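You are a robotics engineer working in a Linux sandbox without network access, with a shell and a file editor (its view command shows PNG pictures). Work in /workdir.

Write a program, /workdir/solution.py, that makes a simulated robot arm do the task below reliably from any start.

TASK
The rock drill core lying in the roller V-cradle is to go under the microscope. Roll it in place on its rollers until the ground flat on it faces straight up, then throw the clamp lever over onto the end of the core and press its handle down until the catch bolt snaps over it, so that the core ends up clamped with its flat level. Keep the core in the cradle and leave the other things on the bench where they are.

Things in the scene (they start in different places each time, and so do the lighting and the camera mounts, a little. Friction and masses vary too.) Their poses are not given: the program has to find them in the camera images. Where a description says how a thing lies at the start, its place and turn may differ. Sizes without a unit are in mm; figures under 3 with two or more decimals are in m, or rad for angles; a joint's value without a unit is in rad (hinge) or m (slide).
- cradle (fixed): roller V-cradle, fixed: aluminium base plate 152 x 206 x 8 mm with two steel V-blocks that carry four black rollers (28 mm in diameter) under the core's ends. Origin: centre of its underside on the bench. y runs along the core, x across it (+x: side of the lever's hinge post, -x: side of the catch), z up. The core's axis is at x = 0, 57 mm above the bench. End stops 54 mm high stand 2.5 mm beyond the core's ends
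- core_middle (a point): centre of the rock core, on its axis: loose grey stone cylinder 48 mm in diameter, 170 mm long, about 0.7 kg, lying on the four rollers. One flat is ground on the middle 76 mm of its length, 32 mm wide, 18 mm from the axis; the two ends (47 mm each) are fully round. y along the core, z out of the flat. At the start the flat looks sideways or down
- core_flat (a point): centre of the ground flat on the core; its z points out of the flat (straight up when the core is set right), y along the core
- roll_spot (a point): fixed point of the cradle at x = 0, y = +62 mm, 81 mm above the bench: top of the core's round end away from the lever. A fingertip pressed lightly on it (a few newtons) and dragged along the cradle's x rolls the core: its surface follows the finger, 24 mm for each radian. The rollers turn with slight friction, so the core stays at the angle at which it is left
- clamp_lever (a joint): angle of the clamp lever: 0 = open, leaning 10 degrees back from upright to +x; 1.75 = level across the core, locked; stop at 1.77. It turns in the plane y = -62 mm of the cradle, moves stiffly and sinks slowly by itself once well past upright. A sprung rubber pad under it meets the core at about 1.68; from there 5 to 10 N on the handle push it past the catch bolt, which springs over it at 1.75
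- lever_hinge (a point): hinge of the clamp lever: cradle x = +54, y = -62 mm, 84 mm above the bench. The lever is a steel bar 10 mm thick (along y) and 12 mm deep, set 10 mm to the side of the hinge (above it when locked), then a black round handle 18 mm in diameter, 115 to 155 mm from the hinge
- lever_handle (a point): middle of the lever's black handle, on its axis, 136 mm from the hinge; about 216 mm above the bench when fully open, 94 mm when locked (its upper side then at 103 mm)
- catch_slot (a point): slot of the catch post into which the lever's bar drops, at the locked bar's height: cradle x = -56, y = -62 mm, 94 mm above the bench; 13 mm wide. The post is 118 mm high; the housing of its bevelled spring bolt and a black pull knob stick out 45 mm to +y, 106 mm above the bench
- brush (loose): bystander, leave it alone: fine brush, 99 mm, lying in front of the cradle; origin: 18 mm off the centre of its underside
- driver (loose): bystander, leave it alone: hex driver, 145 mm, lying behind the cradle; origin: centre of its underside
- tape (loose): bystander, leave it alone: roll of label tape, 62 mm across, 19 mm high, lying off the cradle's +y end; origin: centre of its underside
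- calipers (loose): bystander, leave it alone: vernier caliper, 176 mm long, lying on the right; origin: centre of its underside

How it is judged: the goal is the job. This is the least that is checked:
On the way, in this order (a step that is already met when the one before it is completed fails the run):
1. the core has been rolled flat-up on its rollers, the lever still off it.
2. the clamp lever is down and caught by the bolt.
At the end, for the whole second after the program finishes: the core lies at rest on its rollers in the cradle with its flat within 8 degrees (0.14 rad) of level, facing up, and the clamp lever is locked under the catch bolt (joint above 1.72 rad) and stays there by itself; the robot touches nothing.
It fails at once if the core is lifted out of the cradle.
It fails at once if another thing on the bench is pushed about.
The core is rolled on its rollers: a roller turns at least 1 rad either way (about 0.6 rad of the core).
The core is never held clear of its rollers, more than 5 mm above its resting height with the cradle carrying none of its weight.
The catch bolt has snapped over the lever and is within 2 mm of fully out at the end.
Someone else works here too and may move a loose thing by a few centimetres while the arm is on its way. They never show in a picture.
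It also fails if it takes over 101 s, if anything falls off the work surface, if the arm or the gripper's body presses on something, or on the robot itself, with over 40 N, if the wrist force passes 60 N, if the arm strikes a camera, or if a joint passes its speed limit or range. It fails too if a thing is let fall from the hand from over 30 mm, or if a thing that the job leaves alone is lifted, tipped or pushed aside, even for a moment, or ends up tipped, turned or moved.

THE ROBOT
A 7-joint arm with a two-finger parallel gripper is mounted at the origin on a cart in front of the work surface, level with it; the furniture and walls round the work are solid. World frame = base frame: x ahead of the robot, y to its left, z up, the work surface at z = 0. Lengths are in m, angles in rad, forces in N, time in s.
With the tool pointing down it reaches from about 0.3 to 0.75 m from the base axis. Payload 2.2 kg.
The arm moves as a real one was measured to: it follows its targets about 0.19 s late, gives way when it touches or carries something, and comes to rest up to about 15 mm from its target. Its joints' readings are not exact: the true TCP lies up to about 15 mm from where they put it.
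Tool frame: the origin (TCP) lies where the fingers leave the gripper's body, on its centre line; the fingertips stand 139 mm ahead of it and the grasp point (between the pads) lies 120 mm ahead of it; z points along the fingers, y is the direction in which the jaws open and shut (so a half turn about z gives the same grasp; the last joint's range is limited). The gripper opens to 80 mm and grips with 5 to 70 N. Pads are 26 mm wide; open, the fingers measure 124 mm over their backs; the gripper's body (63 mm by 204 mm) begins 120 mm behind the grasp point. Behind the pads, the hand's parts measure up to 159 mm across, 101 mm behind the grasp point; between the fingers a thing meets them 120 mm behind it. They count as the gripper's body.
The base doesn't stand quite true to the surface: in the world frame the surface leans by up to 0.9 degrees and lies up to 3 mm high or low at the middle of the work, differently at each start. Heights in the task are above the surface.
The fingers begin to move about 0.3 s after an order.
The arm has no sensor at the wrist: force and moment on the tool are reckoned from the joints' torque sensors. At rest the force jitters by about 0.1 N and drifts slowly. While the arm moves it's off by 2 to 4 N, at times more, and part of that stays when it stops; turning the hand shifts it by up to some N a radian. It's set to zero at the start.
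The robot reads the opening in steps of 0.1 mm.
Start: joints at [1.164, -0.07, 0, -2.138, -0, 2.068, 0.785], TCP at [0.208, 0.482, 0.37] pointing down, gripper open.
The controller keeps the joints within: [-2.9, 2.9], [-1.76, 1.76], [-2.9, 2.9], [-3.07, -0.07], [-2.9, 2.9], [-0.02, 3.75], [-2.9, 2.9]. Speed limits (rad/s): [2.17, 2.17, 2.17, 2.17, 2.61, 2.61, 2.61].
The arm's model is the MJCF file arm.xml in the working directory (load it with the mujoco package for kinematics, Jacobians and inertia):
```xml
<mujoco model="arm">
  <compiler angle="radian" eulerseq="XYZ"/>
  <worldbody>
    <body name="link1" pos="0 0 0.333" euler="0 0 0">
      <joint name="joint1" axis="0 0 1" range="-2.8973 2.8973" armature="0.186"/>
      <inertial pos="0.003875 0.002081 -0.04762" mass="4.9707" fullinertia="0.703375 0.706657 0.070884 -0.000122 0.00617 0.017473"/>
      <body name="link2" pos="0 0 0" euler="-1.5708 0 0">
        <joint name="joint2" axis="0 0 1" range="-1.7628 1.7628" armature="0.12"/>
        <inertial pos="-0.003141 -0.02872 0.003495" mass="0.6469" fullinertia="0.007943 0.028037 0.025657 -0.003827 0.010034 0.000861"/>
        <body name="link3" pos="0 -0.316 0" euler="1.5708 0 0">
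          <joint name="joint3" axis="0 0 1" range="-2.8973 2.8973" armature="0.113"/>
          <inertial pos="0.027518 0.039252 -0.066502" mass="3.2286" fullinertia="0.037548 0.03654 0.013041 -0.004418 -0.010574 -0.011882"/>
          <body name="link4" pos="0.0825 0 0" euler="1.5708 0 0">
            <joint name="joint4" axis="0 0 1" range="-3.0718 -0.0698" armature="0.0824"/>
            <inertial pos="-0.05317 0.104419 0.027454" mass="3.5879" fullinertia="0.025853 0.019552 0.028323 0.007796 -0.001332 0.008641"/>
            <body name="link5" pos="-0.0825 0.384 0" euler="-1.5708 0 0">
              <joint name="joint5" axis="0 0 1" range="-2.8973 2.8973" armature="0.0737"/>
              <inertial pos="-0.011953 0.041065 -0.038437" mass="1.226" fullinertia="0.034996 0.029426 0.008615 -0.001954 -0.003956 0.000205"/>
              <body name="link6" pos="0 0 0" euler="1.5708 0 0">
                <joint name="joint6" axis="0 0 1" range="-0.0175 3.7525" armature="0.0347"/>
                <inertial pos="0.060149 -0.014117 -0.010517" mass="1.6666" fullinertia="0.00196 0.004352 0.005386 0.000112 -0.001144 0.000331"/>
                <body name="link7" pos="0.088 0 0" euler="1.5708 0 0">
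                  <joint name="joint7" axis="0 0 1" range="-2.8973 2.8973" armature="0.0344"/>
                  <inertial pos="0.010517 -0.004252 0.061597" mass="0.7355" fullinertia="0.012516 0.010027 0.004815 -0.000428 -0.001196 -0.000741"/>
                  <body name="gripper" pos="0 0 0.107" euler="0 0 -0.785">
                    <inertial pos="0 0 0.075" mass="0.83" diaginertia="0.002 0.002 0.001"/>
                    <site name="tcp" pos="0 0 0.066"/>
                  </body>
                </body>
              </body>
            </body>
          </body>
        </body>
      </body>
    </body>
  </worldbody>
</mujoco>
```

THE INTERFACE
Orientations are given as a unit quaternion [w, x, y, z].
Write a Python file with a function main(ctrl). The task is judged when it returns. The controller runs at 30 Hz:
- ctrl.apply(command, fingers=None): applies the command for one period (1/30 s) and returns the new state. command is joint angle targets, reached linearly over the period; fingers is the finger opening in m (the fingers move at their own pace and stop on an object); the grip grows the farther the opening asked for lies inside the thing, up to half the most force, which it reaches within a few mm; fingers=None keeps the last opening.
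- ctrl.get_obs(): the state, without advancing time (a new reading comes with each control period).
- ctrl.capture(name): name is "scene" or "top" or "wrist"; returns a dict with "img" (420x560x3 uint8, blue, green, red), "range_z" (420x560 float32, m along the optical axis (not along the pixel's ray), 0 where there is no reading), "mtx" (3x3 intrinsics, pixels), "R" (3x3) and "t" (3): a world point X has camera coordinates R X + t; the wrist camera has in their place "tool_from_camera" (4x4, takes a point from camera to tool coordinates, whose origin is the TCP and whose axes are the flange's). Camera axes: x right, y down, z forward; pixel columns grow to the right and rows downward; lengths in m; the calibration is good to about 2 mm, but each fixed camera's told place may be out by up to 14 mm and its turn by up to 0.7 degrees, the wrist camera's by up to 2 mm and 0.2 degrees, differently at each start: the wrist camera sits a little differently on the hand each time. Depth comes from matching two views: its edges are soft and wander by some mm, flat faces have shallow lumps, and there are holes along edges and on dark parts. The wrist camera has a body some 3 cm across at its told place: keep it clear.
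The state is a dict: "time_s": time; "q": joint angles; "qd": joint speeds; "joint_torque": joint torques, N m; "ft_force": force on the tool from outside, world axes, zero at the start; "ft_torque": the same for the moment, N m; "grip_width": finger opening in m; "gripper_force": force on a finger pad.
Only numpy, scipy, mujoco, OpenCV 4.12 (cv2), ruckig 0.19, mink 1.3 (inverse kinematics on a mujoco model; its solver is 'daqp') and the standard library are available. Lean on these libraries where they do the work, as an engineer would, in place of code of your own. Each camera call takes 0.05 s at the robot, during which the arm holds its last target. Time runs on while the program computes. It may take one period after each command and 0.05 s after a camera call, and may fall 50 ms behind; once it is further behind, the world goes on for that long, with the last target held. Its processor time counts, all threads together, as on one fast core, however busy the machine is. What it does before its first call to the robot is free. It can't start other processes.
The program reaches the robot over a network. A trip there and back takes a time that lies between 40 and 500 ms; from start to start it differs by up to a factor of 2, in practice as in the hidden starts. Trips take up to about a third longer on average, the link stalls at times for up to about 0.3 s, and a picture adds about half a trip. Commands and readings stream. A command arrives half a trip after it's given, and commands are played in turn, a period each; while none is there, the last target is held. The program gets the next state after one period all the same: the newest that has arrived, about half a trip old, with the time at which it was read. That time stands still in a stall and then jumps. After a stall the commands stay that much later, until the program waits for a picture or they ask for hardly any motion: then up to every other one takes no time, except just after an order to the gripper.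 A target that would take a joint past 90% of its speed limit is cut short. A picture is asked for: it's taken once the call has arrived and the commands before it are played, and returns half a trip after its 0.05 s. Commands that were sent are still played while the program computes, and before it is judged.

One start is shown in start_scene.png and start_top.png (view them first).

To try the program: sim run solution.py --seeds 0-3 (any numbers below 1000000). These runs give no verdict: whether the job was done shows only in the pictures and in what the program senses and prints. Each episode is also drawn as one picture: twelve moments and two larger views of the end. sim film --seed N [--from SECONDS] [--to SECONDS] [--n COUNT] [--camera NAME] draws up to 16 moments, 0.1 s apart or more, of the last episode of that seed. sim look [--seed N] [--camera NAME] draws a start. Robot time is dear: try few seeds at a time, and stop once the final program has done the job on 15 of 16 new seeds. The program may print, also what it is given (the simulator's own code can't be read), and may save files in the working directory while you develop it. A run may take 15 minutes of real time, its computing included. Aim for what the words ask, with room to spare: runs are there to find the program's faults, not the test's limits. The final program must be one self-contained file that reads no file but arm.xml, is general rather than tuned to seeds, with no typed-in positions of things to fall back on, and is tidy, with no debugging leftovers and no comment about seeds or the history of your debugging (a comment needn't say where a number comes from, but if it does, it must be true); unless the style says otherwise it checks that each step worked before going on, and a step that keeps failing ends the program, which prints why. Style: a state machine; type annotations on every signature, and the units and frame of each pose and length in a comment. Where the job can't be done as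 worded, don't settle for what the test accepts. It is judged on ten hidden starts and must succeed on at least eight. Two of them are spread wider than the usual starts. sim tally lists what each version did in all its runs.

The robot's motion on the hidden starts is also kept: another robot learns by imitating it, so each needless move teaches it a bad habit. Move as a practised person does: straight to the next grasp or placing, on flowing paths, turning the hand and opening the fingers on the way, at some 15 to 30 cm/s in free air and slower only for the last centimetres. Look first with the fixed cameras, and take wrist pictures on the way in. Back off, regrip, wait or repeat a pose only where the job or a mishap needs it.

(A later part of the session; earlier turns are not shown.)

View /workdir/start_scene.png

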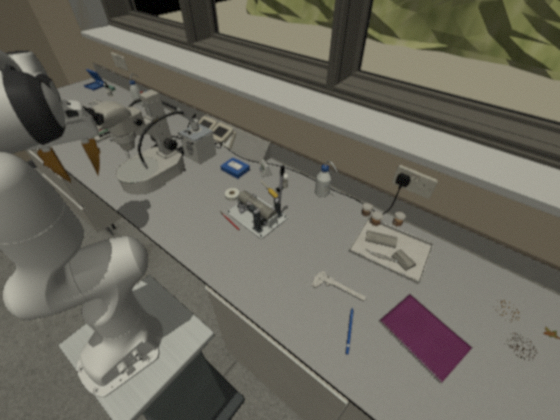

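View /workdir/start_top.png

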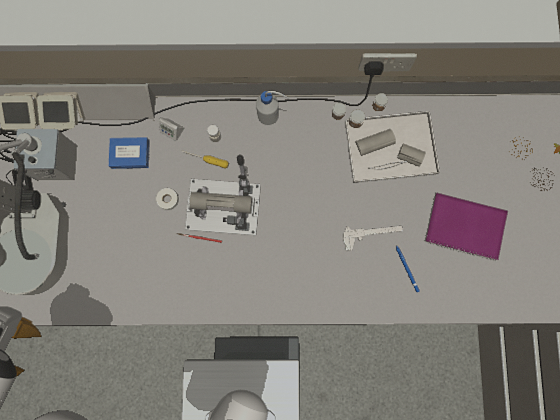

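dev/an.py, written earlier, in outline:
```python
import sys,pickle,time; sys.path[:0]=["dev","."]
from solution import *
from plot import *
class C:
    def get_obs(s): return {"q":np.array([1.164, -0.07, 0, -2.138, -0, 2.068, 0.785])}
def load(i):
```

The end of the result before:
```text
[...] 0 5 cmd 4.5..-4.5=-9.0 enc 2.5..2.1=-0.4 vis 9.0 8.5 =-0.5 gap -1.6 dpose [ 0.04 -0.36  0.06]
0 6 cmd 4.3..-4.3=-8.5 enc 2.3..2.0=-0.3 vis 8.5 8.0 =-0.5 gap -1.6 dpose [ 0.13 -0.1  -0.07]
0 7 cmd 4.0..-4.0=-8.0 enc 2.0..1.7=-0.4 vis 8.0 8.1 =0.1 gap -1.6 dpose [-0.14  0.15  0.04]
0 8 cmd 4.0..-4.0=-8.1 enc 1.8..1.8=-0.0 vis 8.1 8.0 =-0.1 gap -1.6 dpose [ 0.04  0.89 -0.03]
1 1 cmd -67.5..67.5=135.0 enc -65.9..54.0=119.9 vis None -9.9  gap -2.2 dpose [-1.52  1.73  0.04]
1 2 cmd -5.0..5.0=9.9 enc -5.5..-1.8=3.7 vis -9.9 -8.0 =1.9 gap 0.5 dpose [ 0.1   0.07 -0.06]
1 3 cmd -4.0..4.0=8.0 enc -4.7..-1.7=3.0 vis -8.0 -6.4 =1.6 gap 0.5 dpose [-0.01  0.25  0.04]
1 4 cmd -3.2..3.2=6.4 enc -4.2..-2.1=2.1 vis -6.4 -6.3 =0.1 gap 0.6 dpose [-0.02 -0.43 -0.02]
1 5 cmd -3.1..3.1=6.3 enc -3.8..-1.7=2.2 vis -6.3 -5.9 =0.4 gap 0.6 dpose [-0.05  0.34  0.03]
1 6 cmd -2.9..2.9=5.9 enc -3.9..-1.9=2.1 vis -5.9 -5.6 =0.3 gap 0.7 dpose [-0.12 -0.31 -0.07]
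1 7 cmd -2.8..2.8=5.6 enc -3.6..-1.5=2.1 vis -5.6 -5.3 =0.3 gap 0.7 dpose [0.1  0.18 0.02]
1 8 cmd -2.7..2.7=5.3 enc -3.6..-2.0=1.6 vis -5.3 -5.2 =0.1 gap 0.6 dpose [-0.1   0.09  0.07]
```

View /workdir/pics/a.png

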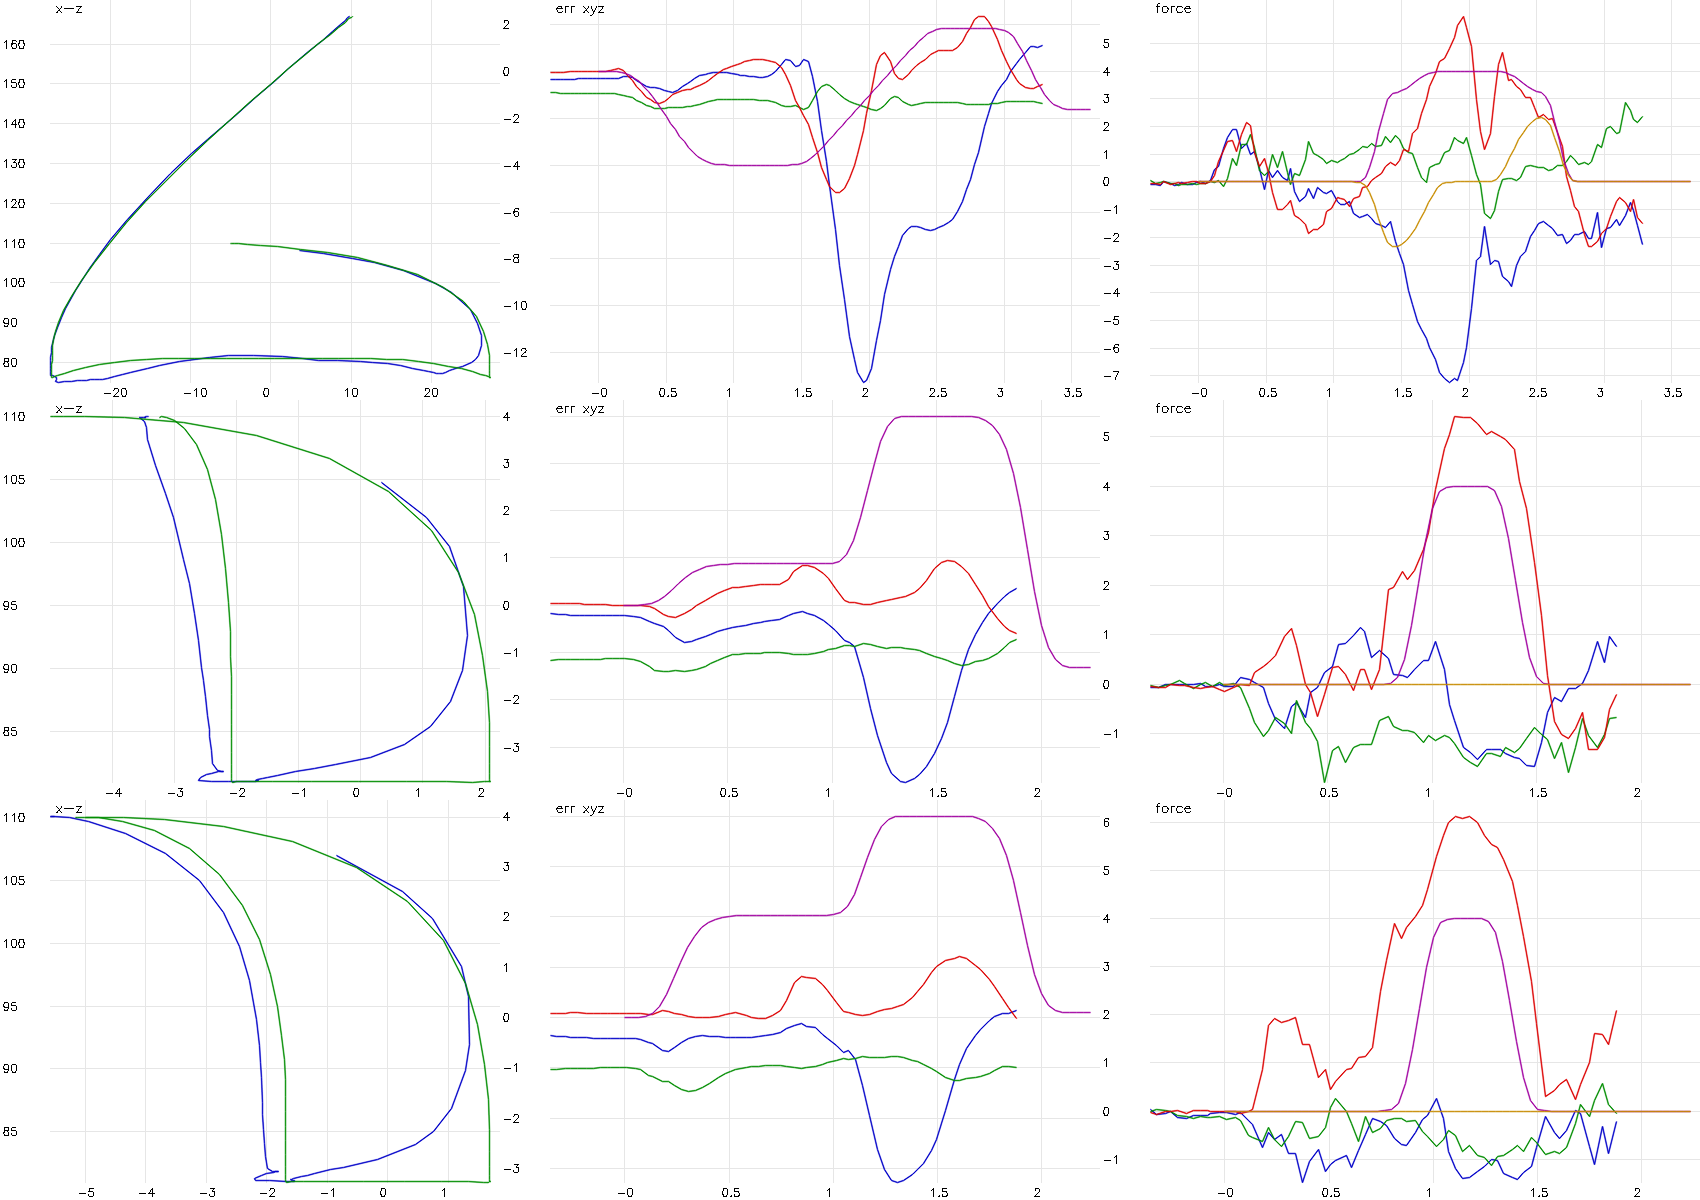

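```bash
cd /workdir; cat > dev/ex2_tail.py <<'E'

TIP_HALF_WIDTH=0.007
def _run(self):
    self.survey(); self.approach(); self.inspect()
    p=Path(self.arm.target); p.curve([targets(self.cradle,CORE_VIEW)],.15); self.arm.play(p); self.inspect()
    for turn,force,speed in [(2.2,5,.02),(-2.2,5,.02),(1.0,3,.02),(-1.0,7,.02),(1.0,7,.02),(-1.0,3,.02),(2.0,5,.06),(-2.0,5,.06)]:
        stroke=stroke_targets(self.cradle,turn,force); tan=np.gradient(stroke[:,:3],axis=0); tan/=np.linalg.norm(tan,axis=1,keepdims=True)
        stroke[:,6:]+=1.5*tan
        first,last=stroke[0],stroke[-1]; path=Path(self.arm.target)
        path.curve([unloaded(first,self.up(0.03)),unloaded(first,self.up(0.006))],NEAR_SPEED,TOUCH_SPEED)
        path.curve([unloaded(first)],TOUCH_SPEED); path.blend(first,.3); path.trace(stroke,speed); path.blend(last,.1); path.blend(unloaded(last),.2)
        path.curve([unloaded(last,self.up(0.015)),unloaded(last,self.up(0.03)),targets(self.cradle,CORE_VIEW)],NEAR_SPEED)
        self.arm.play(path); self.inspect()
    self.clamp(); self.verify()
Job.run=_run
E
cat solution.py dev/ex2_tail.py dev/wrap.py > dev/ex2.py; sim run dev/ex2.py --seeds 4-5; python dev/an.py 2 2 3 8 9 10
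```

View /workdir/pics/a.png

```text
seed 4: ran (49.23 s, 0.15 s of it while the program computed)
  peaks (forces smoothed over 0.04 s; joint_speed as a share of its limit): {'wrist_N': 16.5, 'joint_speed': 0.36}
  printed:
    After 0 strokes: flat at -69.3 degrees 0.06500000000000014
    After 0 strokes: flat at -63.5 degrees 0.07500000000000015
    After 0 strokes: flat at 65.8 degrees 0.06500000000000014
    After 0 strokes: flat at -30.5 degrees 0.08500000000000016
    After 0 strokes: flat at 26.3 degrees 0.06500000000000014
    After 0 strokes: flat at -22.5 degrees 0.06000000000000014
    After 0 strokes: flat at 33.2 degrees 0.06500000000000014
    After 0 strokes: flat at -18.5 degrees 0.06000000000000014
    After 0 strokes: flat at 93.4 degrees 0.05500000000000013
    After 0 strokes: flat at 2.8 degrees 0.06500000000000014
    end 3.8502388954011963 1.7350000000000017
    saved run 2
seed 5: ran (49.82 s, 0.17 s of it while the program computed)
  peaks (forces smoothed over 0.04 s; joint_speed as a share of its limit): {'wrist_N': 16.1, 'joint_speed': 0.36}
  printed:
    After 0 strokes: flat hidden 0.07500000000000015
    After 0 strokes: flat hidden 0.07000000000000015
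    After 0 strokes: flat at 9.7 degrees 0.09000000000000016
    After 0 strokes: flat hidden 0.09500000000000017
    After 0 strokes: flat at -29.2 degrees 0.07500000000000015
    After 0 strokes: flat at -77.1 degrees 0.09500000000000017
    After 0 strokes: flat at -23.1 degrees 0.07000000000000015
    After 0 strokes: flat at -69.1 degrees 0.07500000000000015
    After 0 strokes: flat at 41.8 degrees 0.09500000000000017
    After 0 strokes: flat at -52.4 degrees 0.08000000000000015
    end -51.75429948684236 1.7350000000000017
    saved run 3
seed 4 drawn, picture: /workdir/pics/film_10_4.png
seed 5 drawn, picture: /workdir/pics/film_10_5.png
2 run
delay 0.39 end err [-0.07 -1.28  0.02] qd 0.004327837732392932
delay 0.38 end err [-0.24 -1.13  0.34] qd 0.004569761948942954
delay 0.4 end err [-0.1  -1.27  0.03] qd 0.0022352786197643677
delay 0.37 end err [-0.24 -1.1   0.28] qd 0.004567312609517251
delay 0.37 end err [-0.44 -0.39  0.4 ] qd 0.002341666346487194
```

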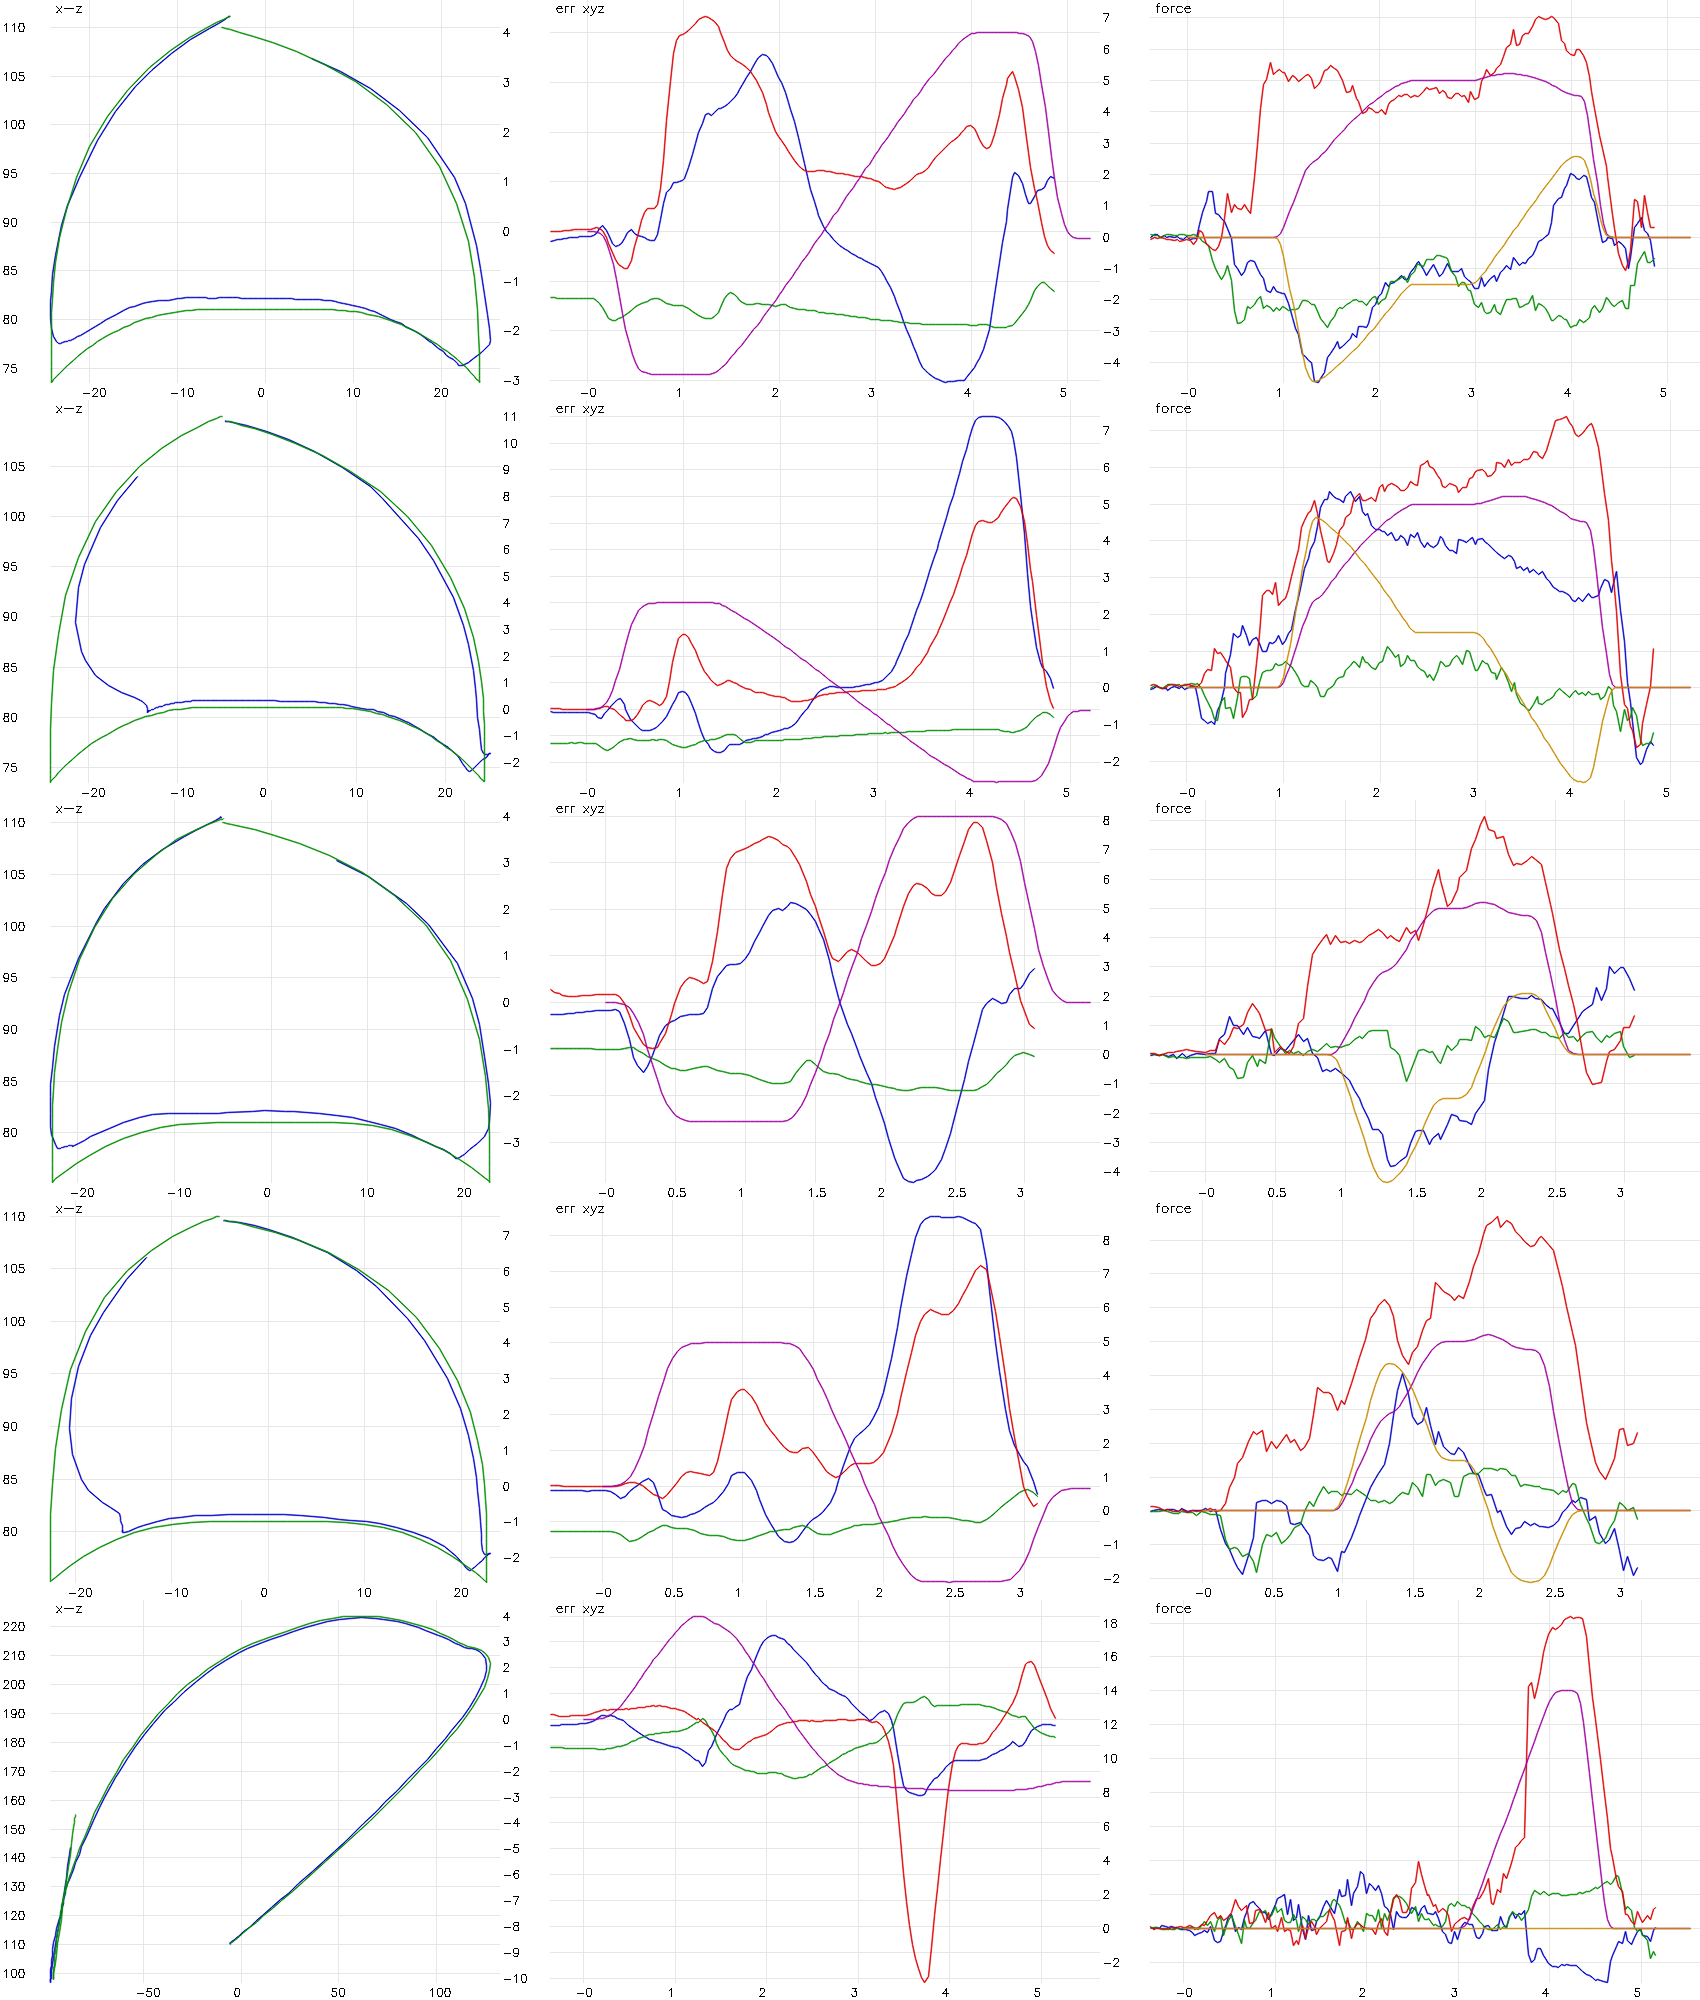

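```bash
cd /workdir; cat > dev/an3.py <<'E'
from an import *
rows=[]
for i in sys.argv[1:]:
    d=load(i); L=d["log"]; G=lambda k:np.array([l[k] for l in L]); t,q,qd,T,cmd=G("time_s"),G("q"),G("qd"),G("target"),G("cmd"); P=np.array([arm.tip_pose(x).origin for x in q])
    W=[c for c in d["pics"] if c["name"]=="wrist"]; S1=[];S2=[];S3=[]
    for k in range(2,10):
        a,b=W[k-1]["n"],W[k]["n"]; cr=W[k]["g"]; p=cr.to_local(P[a:b]); r=cr.to_local(T[a:b,:3]); tt=t[a:b]-t[a]; n=np.arange(b-a)/30
        ds=np.arange(0,.8,.005); fr=(p[:,2]>.088); e=[np.mean(abs(p-np.stack([np.interp(tt-x,n,r[:,j]) for j in range(3)],1))[fr]) for x in ds]; dl=ds[np.argmin(e)]+1/30
        c=np.stack([np.interp(tt-dl+1/30,n+1/30*0,cmd[a:b,j]) for j in range(7)],1); c=np.stack([np.interp(tt-dl+1/30+1/30,n,cmd[a:b,j]) for j in range(7)],1)
        out=[]
        for m in range(b-a):
            tip=arm.tip_pose(q[a+m]); J=np.zeros((6,7)); Jt=np.zeros((3,7)); mujoco.mj_jacBody(arm.model,arm.data,J[:3],J[3:],arm.flange); mujoco.mj_jac(arm.model,arm.data,Jt,None,tip.origin,arm.flange)
            K=np.diag(JOINT_STIFFNESS)+J.T*FLANGE_STIFFNESS@J; D=np.diag(JOINT_DAMPING)+J.T*FLANGE_DAMPING@J; v=qd[a+m]
            tau=K@(c[m]-q[a+m])-D@v-np.where(v>0,FRICTION_FORWARD,FRICTION_BACKWARD); j=[1,3,5]
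            A=(Jt.T@cr.rotation.as_matrix())[j][:,::2]; out.append(np.linalg.lstsq(A,tau[j],rcond=None)[0] if (abs(v[j])>.005).all() else [np.nan]*2)
        out=np.array(out); on=(p[:,2]<.084)
        mid=on&(abs(p[:,0])<.005); print(i,k,"F mid",np.nanmean(out[mid],0),"z",p[mid,2].mean()*1e3)
        S1.append((p[on,0]*1e3,p[on,2]*1e3)); S2.append((p[on,0]*1e3,out[on,0])); S3.append((p[on,0]*1e3,out[on,1]))
    rows+=[panel(S1,"path",h=400),np.hstack([panel(S2,"fx",w=750,h=400),panel(S3,"fz",w=750,h=400)])]
cv2.imwrite("pics/a.png",np.vstack(rows))
E
python dev/an3.py 2 3; sim film --seed 4 --from 43.5 --to 49.2 --n 12 --camera wrist
```

View /workdir/pics/a.png

```text
2 2 F mid [ 2.02 -5.79] z 82.15869378642351
2 3 F mid [-2.14 -5.06] z 81.65299668588074
2 4 F mid [ 1.94 -3.89] z 82.401952065141
2 5 F mid [-2.36 -6.73] z 81.13133930283948
2 6 F mid [ 2.31 -7.61] z 81.59012527426465
2 7 F mid [-1.95 -3.34] z 82.06425789605825
2 8 F mid [ 3.22 -6.61] z 82.01501484995507
2 9 F mid [-2.99 -4.84] z 81.61954563945055
3 2 F mid [ 1.91 -5.65] z 81.73470804779635
3 3 F mid [-1.9  -4.76] z 80.96282114038577
3 4 F mid [ 1.78 -3.78] z 82.07155666032465
3 5 F mid [-1.86 -6.66] z 80.70183983008174
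3 6 F mid [ 2.13 -7.57] z 81.4209304714068
3 7 F mid [-1.52 -3.34] z 81.56278808258959
3 8 F mid [ 3.01 -6.53] z 81.87254702686968
3 9 F mid [-2.65 -4.42] z 81.0698812228482
picture: /workdir/pics/part_0_4.png
```

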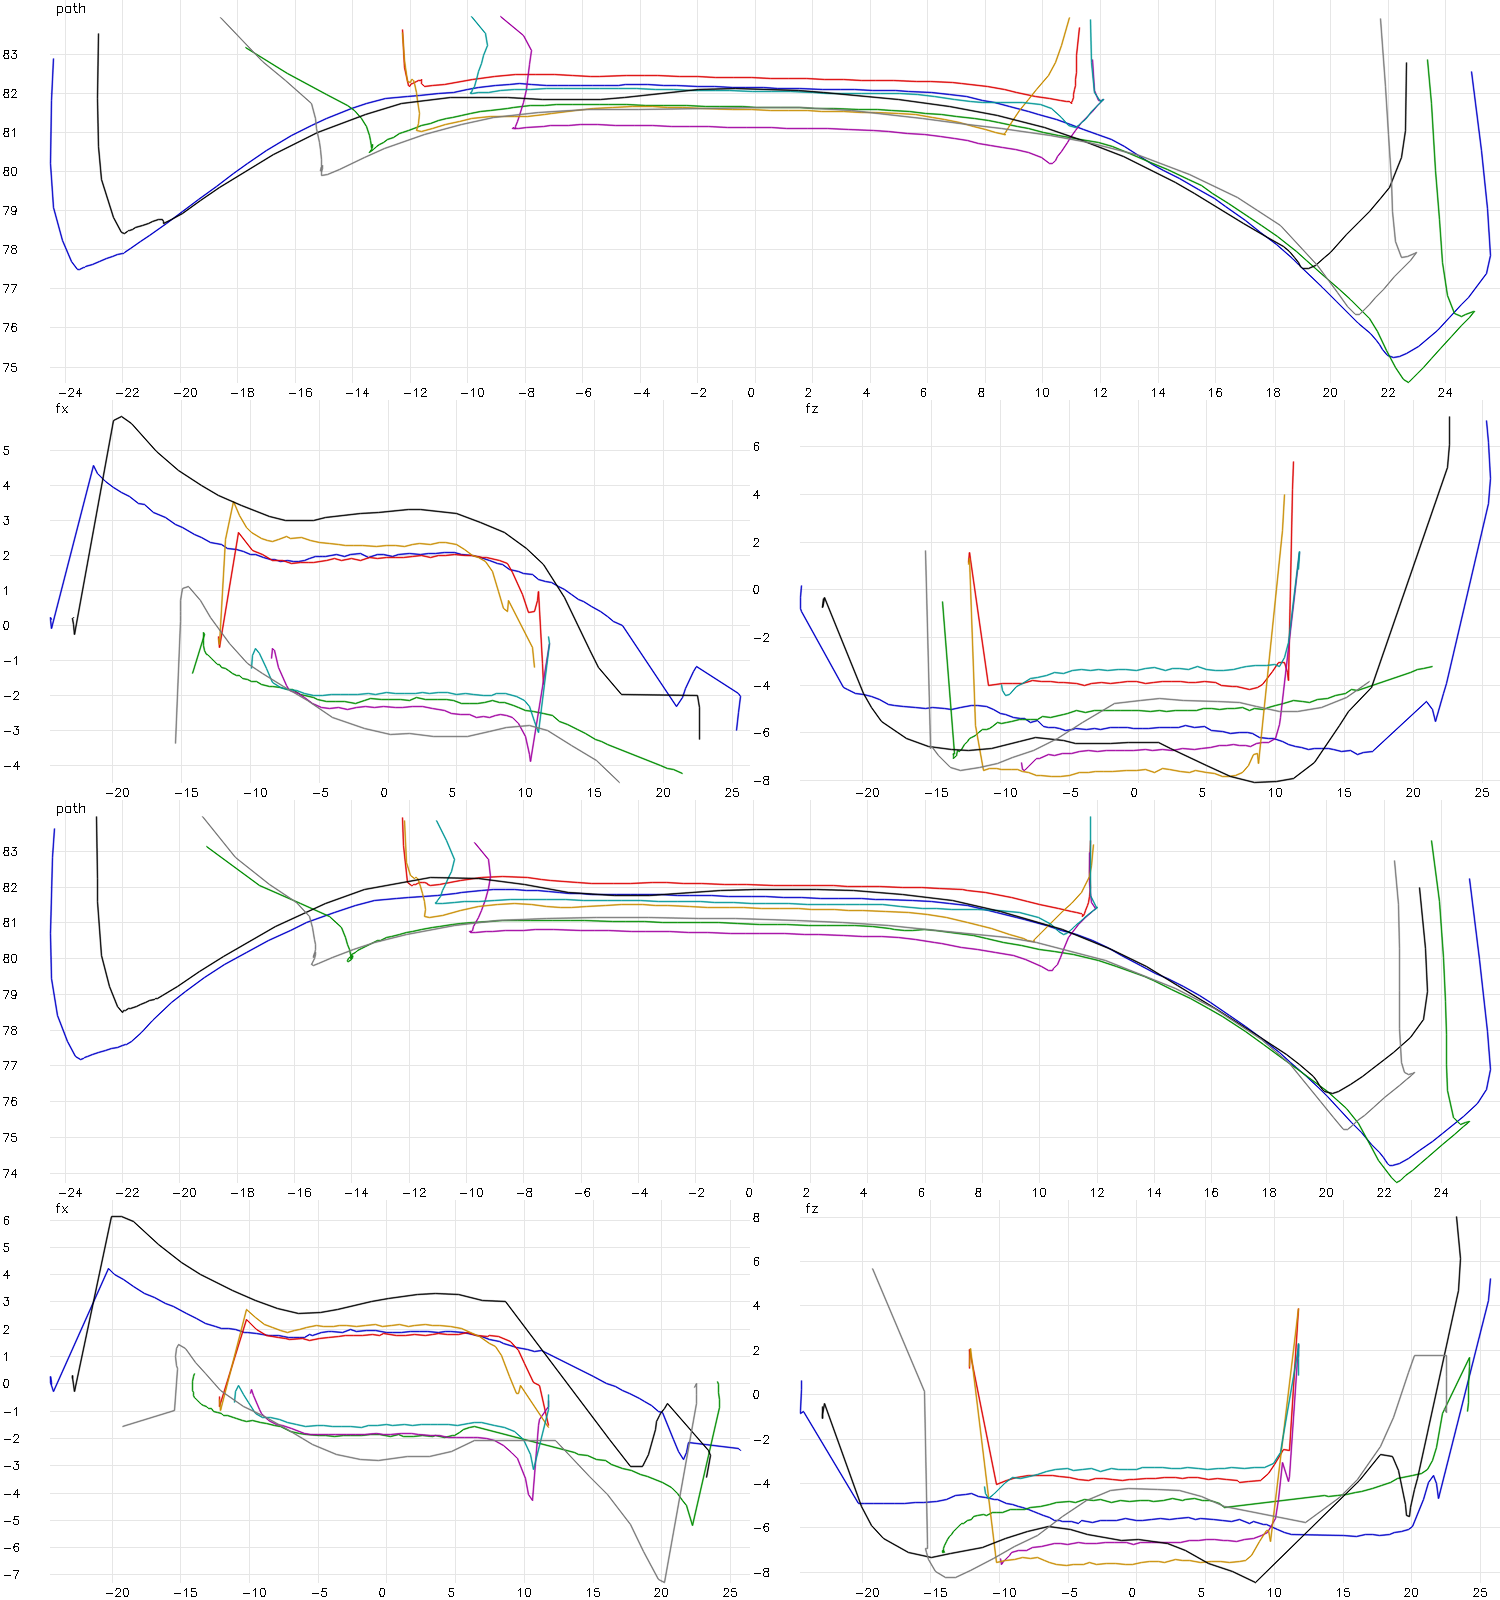

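View /workdir/pics/part_0_4.png

```bash
cd /workdir; sim film --seed 4 --from 43.5 --to 49.2 --n 12 --camera side 2>&1 | tail -3; cat > dev/an4.py <<'E'
from an import *
d=load(2); W=[c for c in d["pics"] if c["name"]=="wrist"]; c=W[-1]; v=view(c); cr,fl=measure_core(v,c["g"]); L=cr.to_local(v.points)*1e3
print(c["g"].to_local(cr.origin)*1e3)
s=(abs(L[:,1]+62)<4)&(abs(L[:,0])<130); s2=(abs(L[:,1]+62)<30)&(L[:,0]>-35)&(L[:,0]<-10)
p1=panel([(L[s,0],L[s,2])],w=1120,h=400,dots=True,xlim=(-130,130),ylim=(40,130)); p2=panel([(L[s2,1],L[s2,2])],w=560,h=400,dots=True,xlim=(-92,-32),ylim=(70,110))
c0=W[0]; v0=view(c0); cr0,_=measure_core(v0,c0["g"]); L=cr0.to_local(v0.points)*1e3; s=(abs(L[:,1]+62)<12)&(abs(L[:,0])<130)
p3=panel([(L[s,0],L[s,2])],w=560,h=420,dots=True,xlim=(0,160),ylim=(70,200))
z=c["range_z"]; h=cv2.applyColorMap(np.clip((z-.2)/.15*255,0,255).astype(np.uint8),cv2.COLORMAP_TURBO); h[z==0]=0
cv2.imwrite("pics/b.png",np.vstack([np.hstack([c["img"],h,p3]),np.hstack([p1,p2])]))
E
python dev/an4.py
```

View /workdir/pics/b.png

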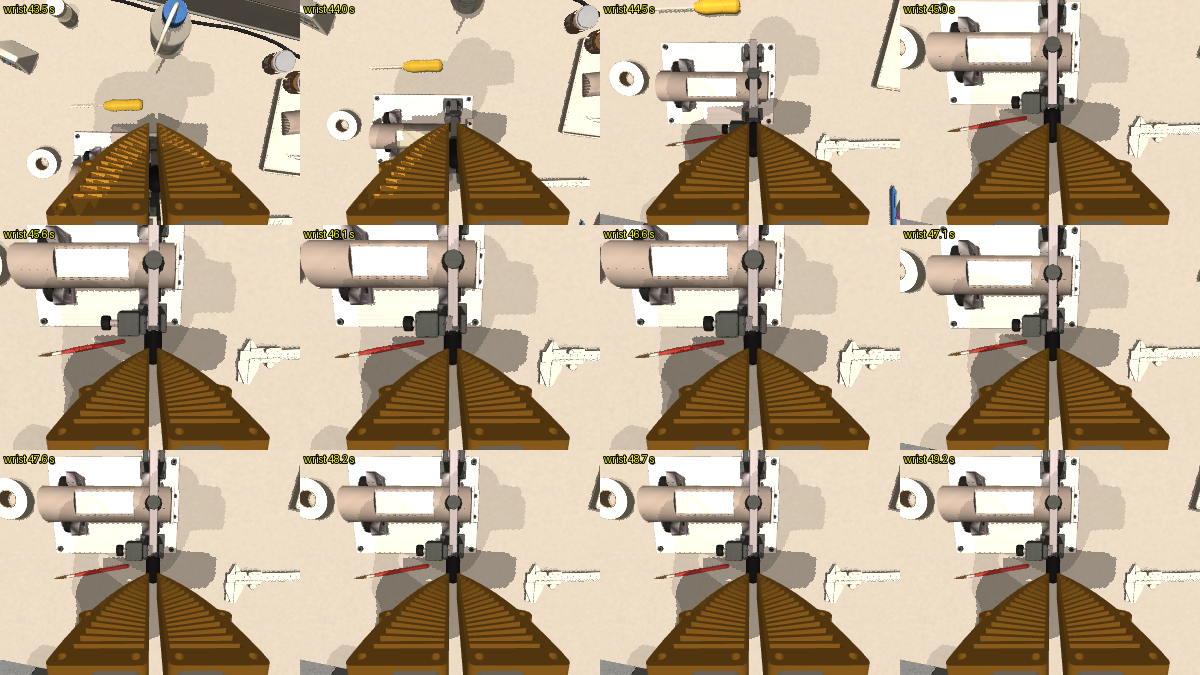

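```text
refused: cameras: scene, top, wrist
[-2.93 -1.5  -1.56]
```

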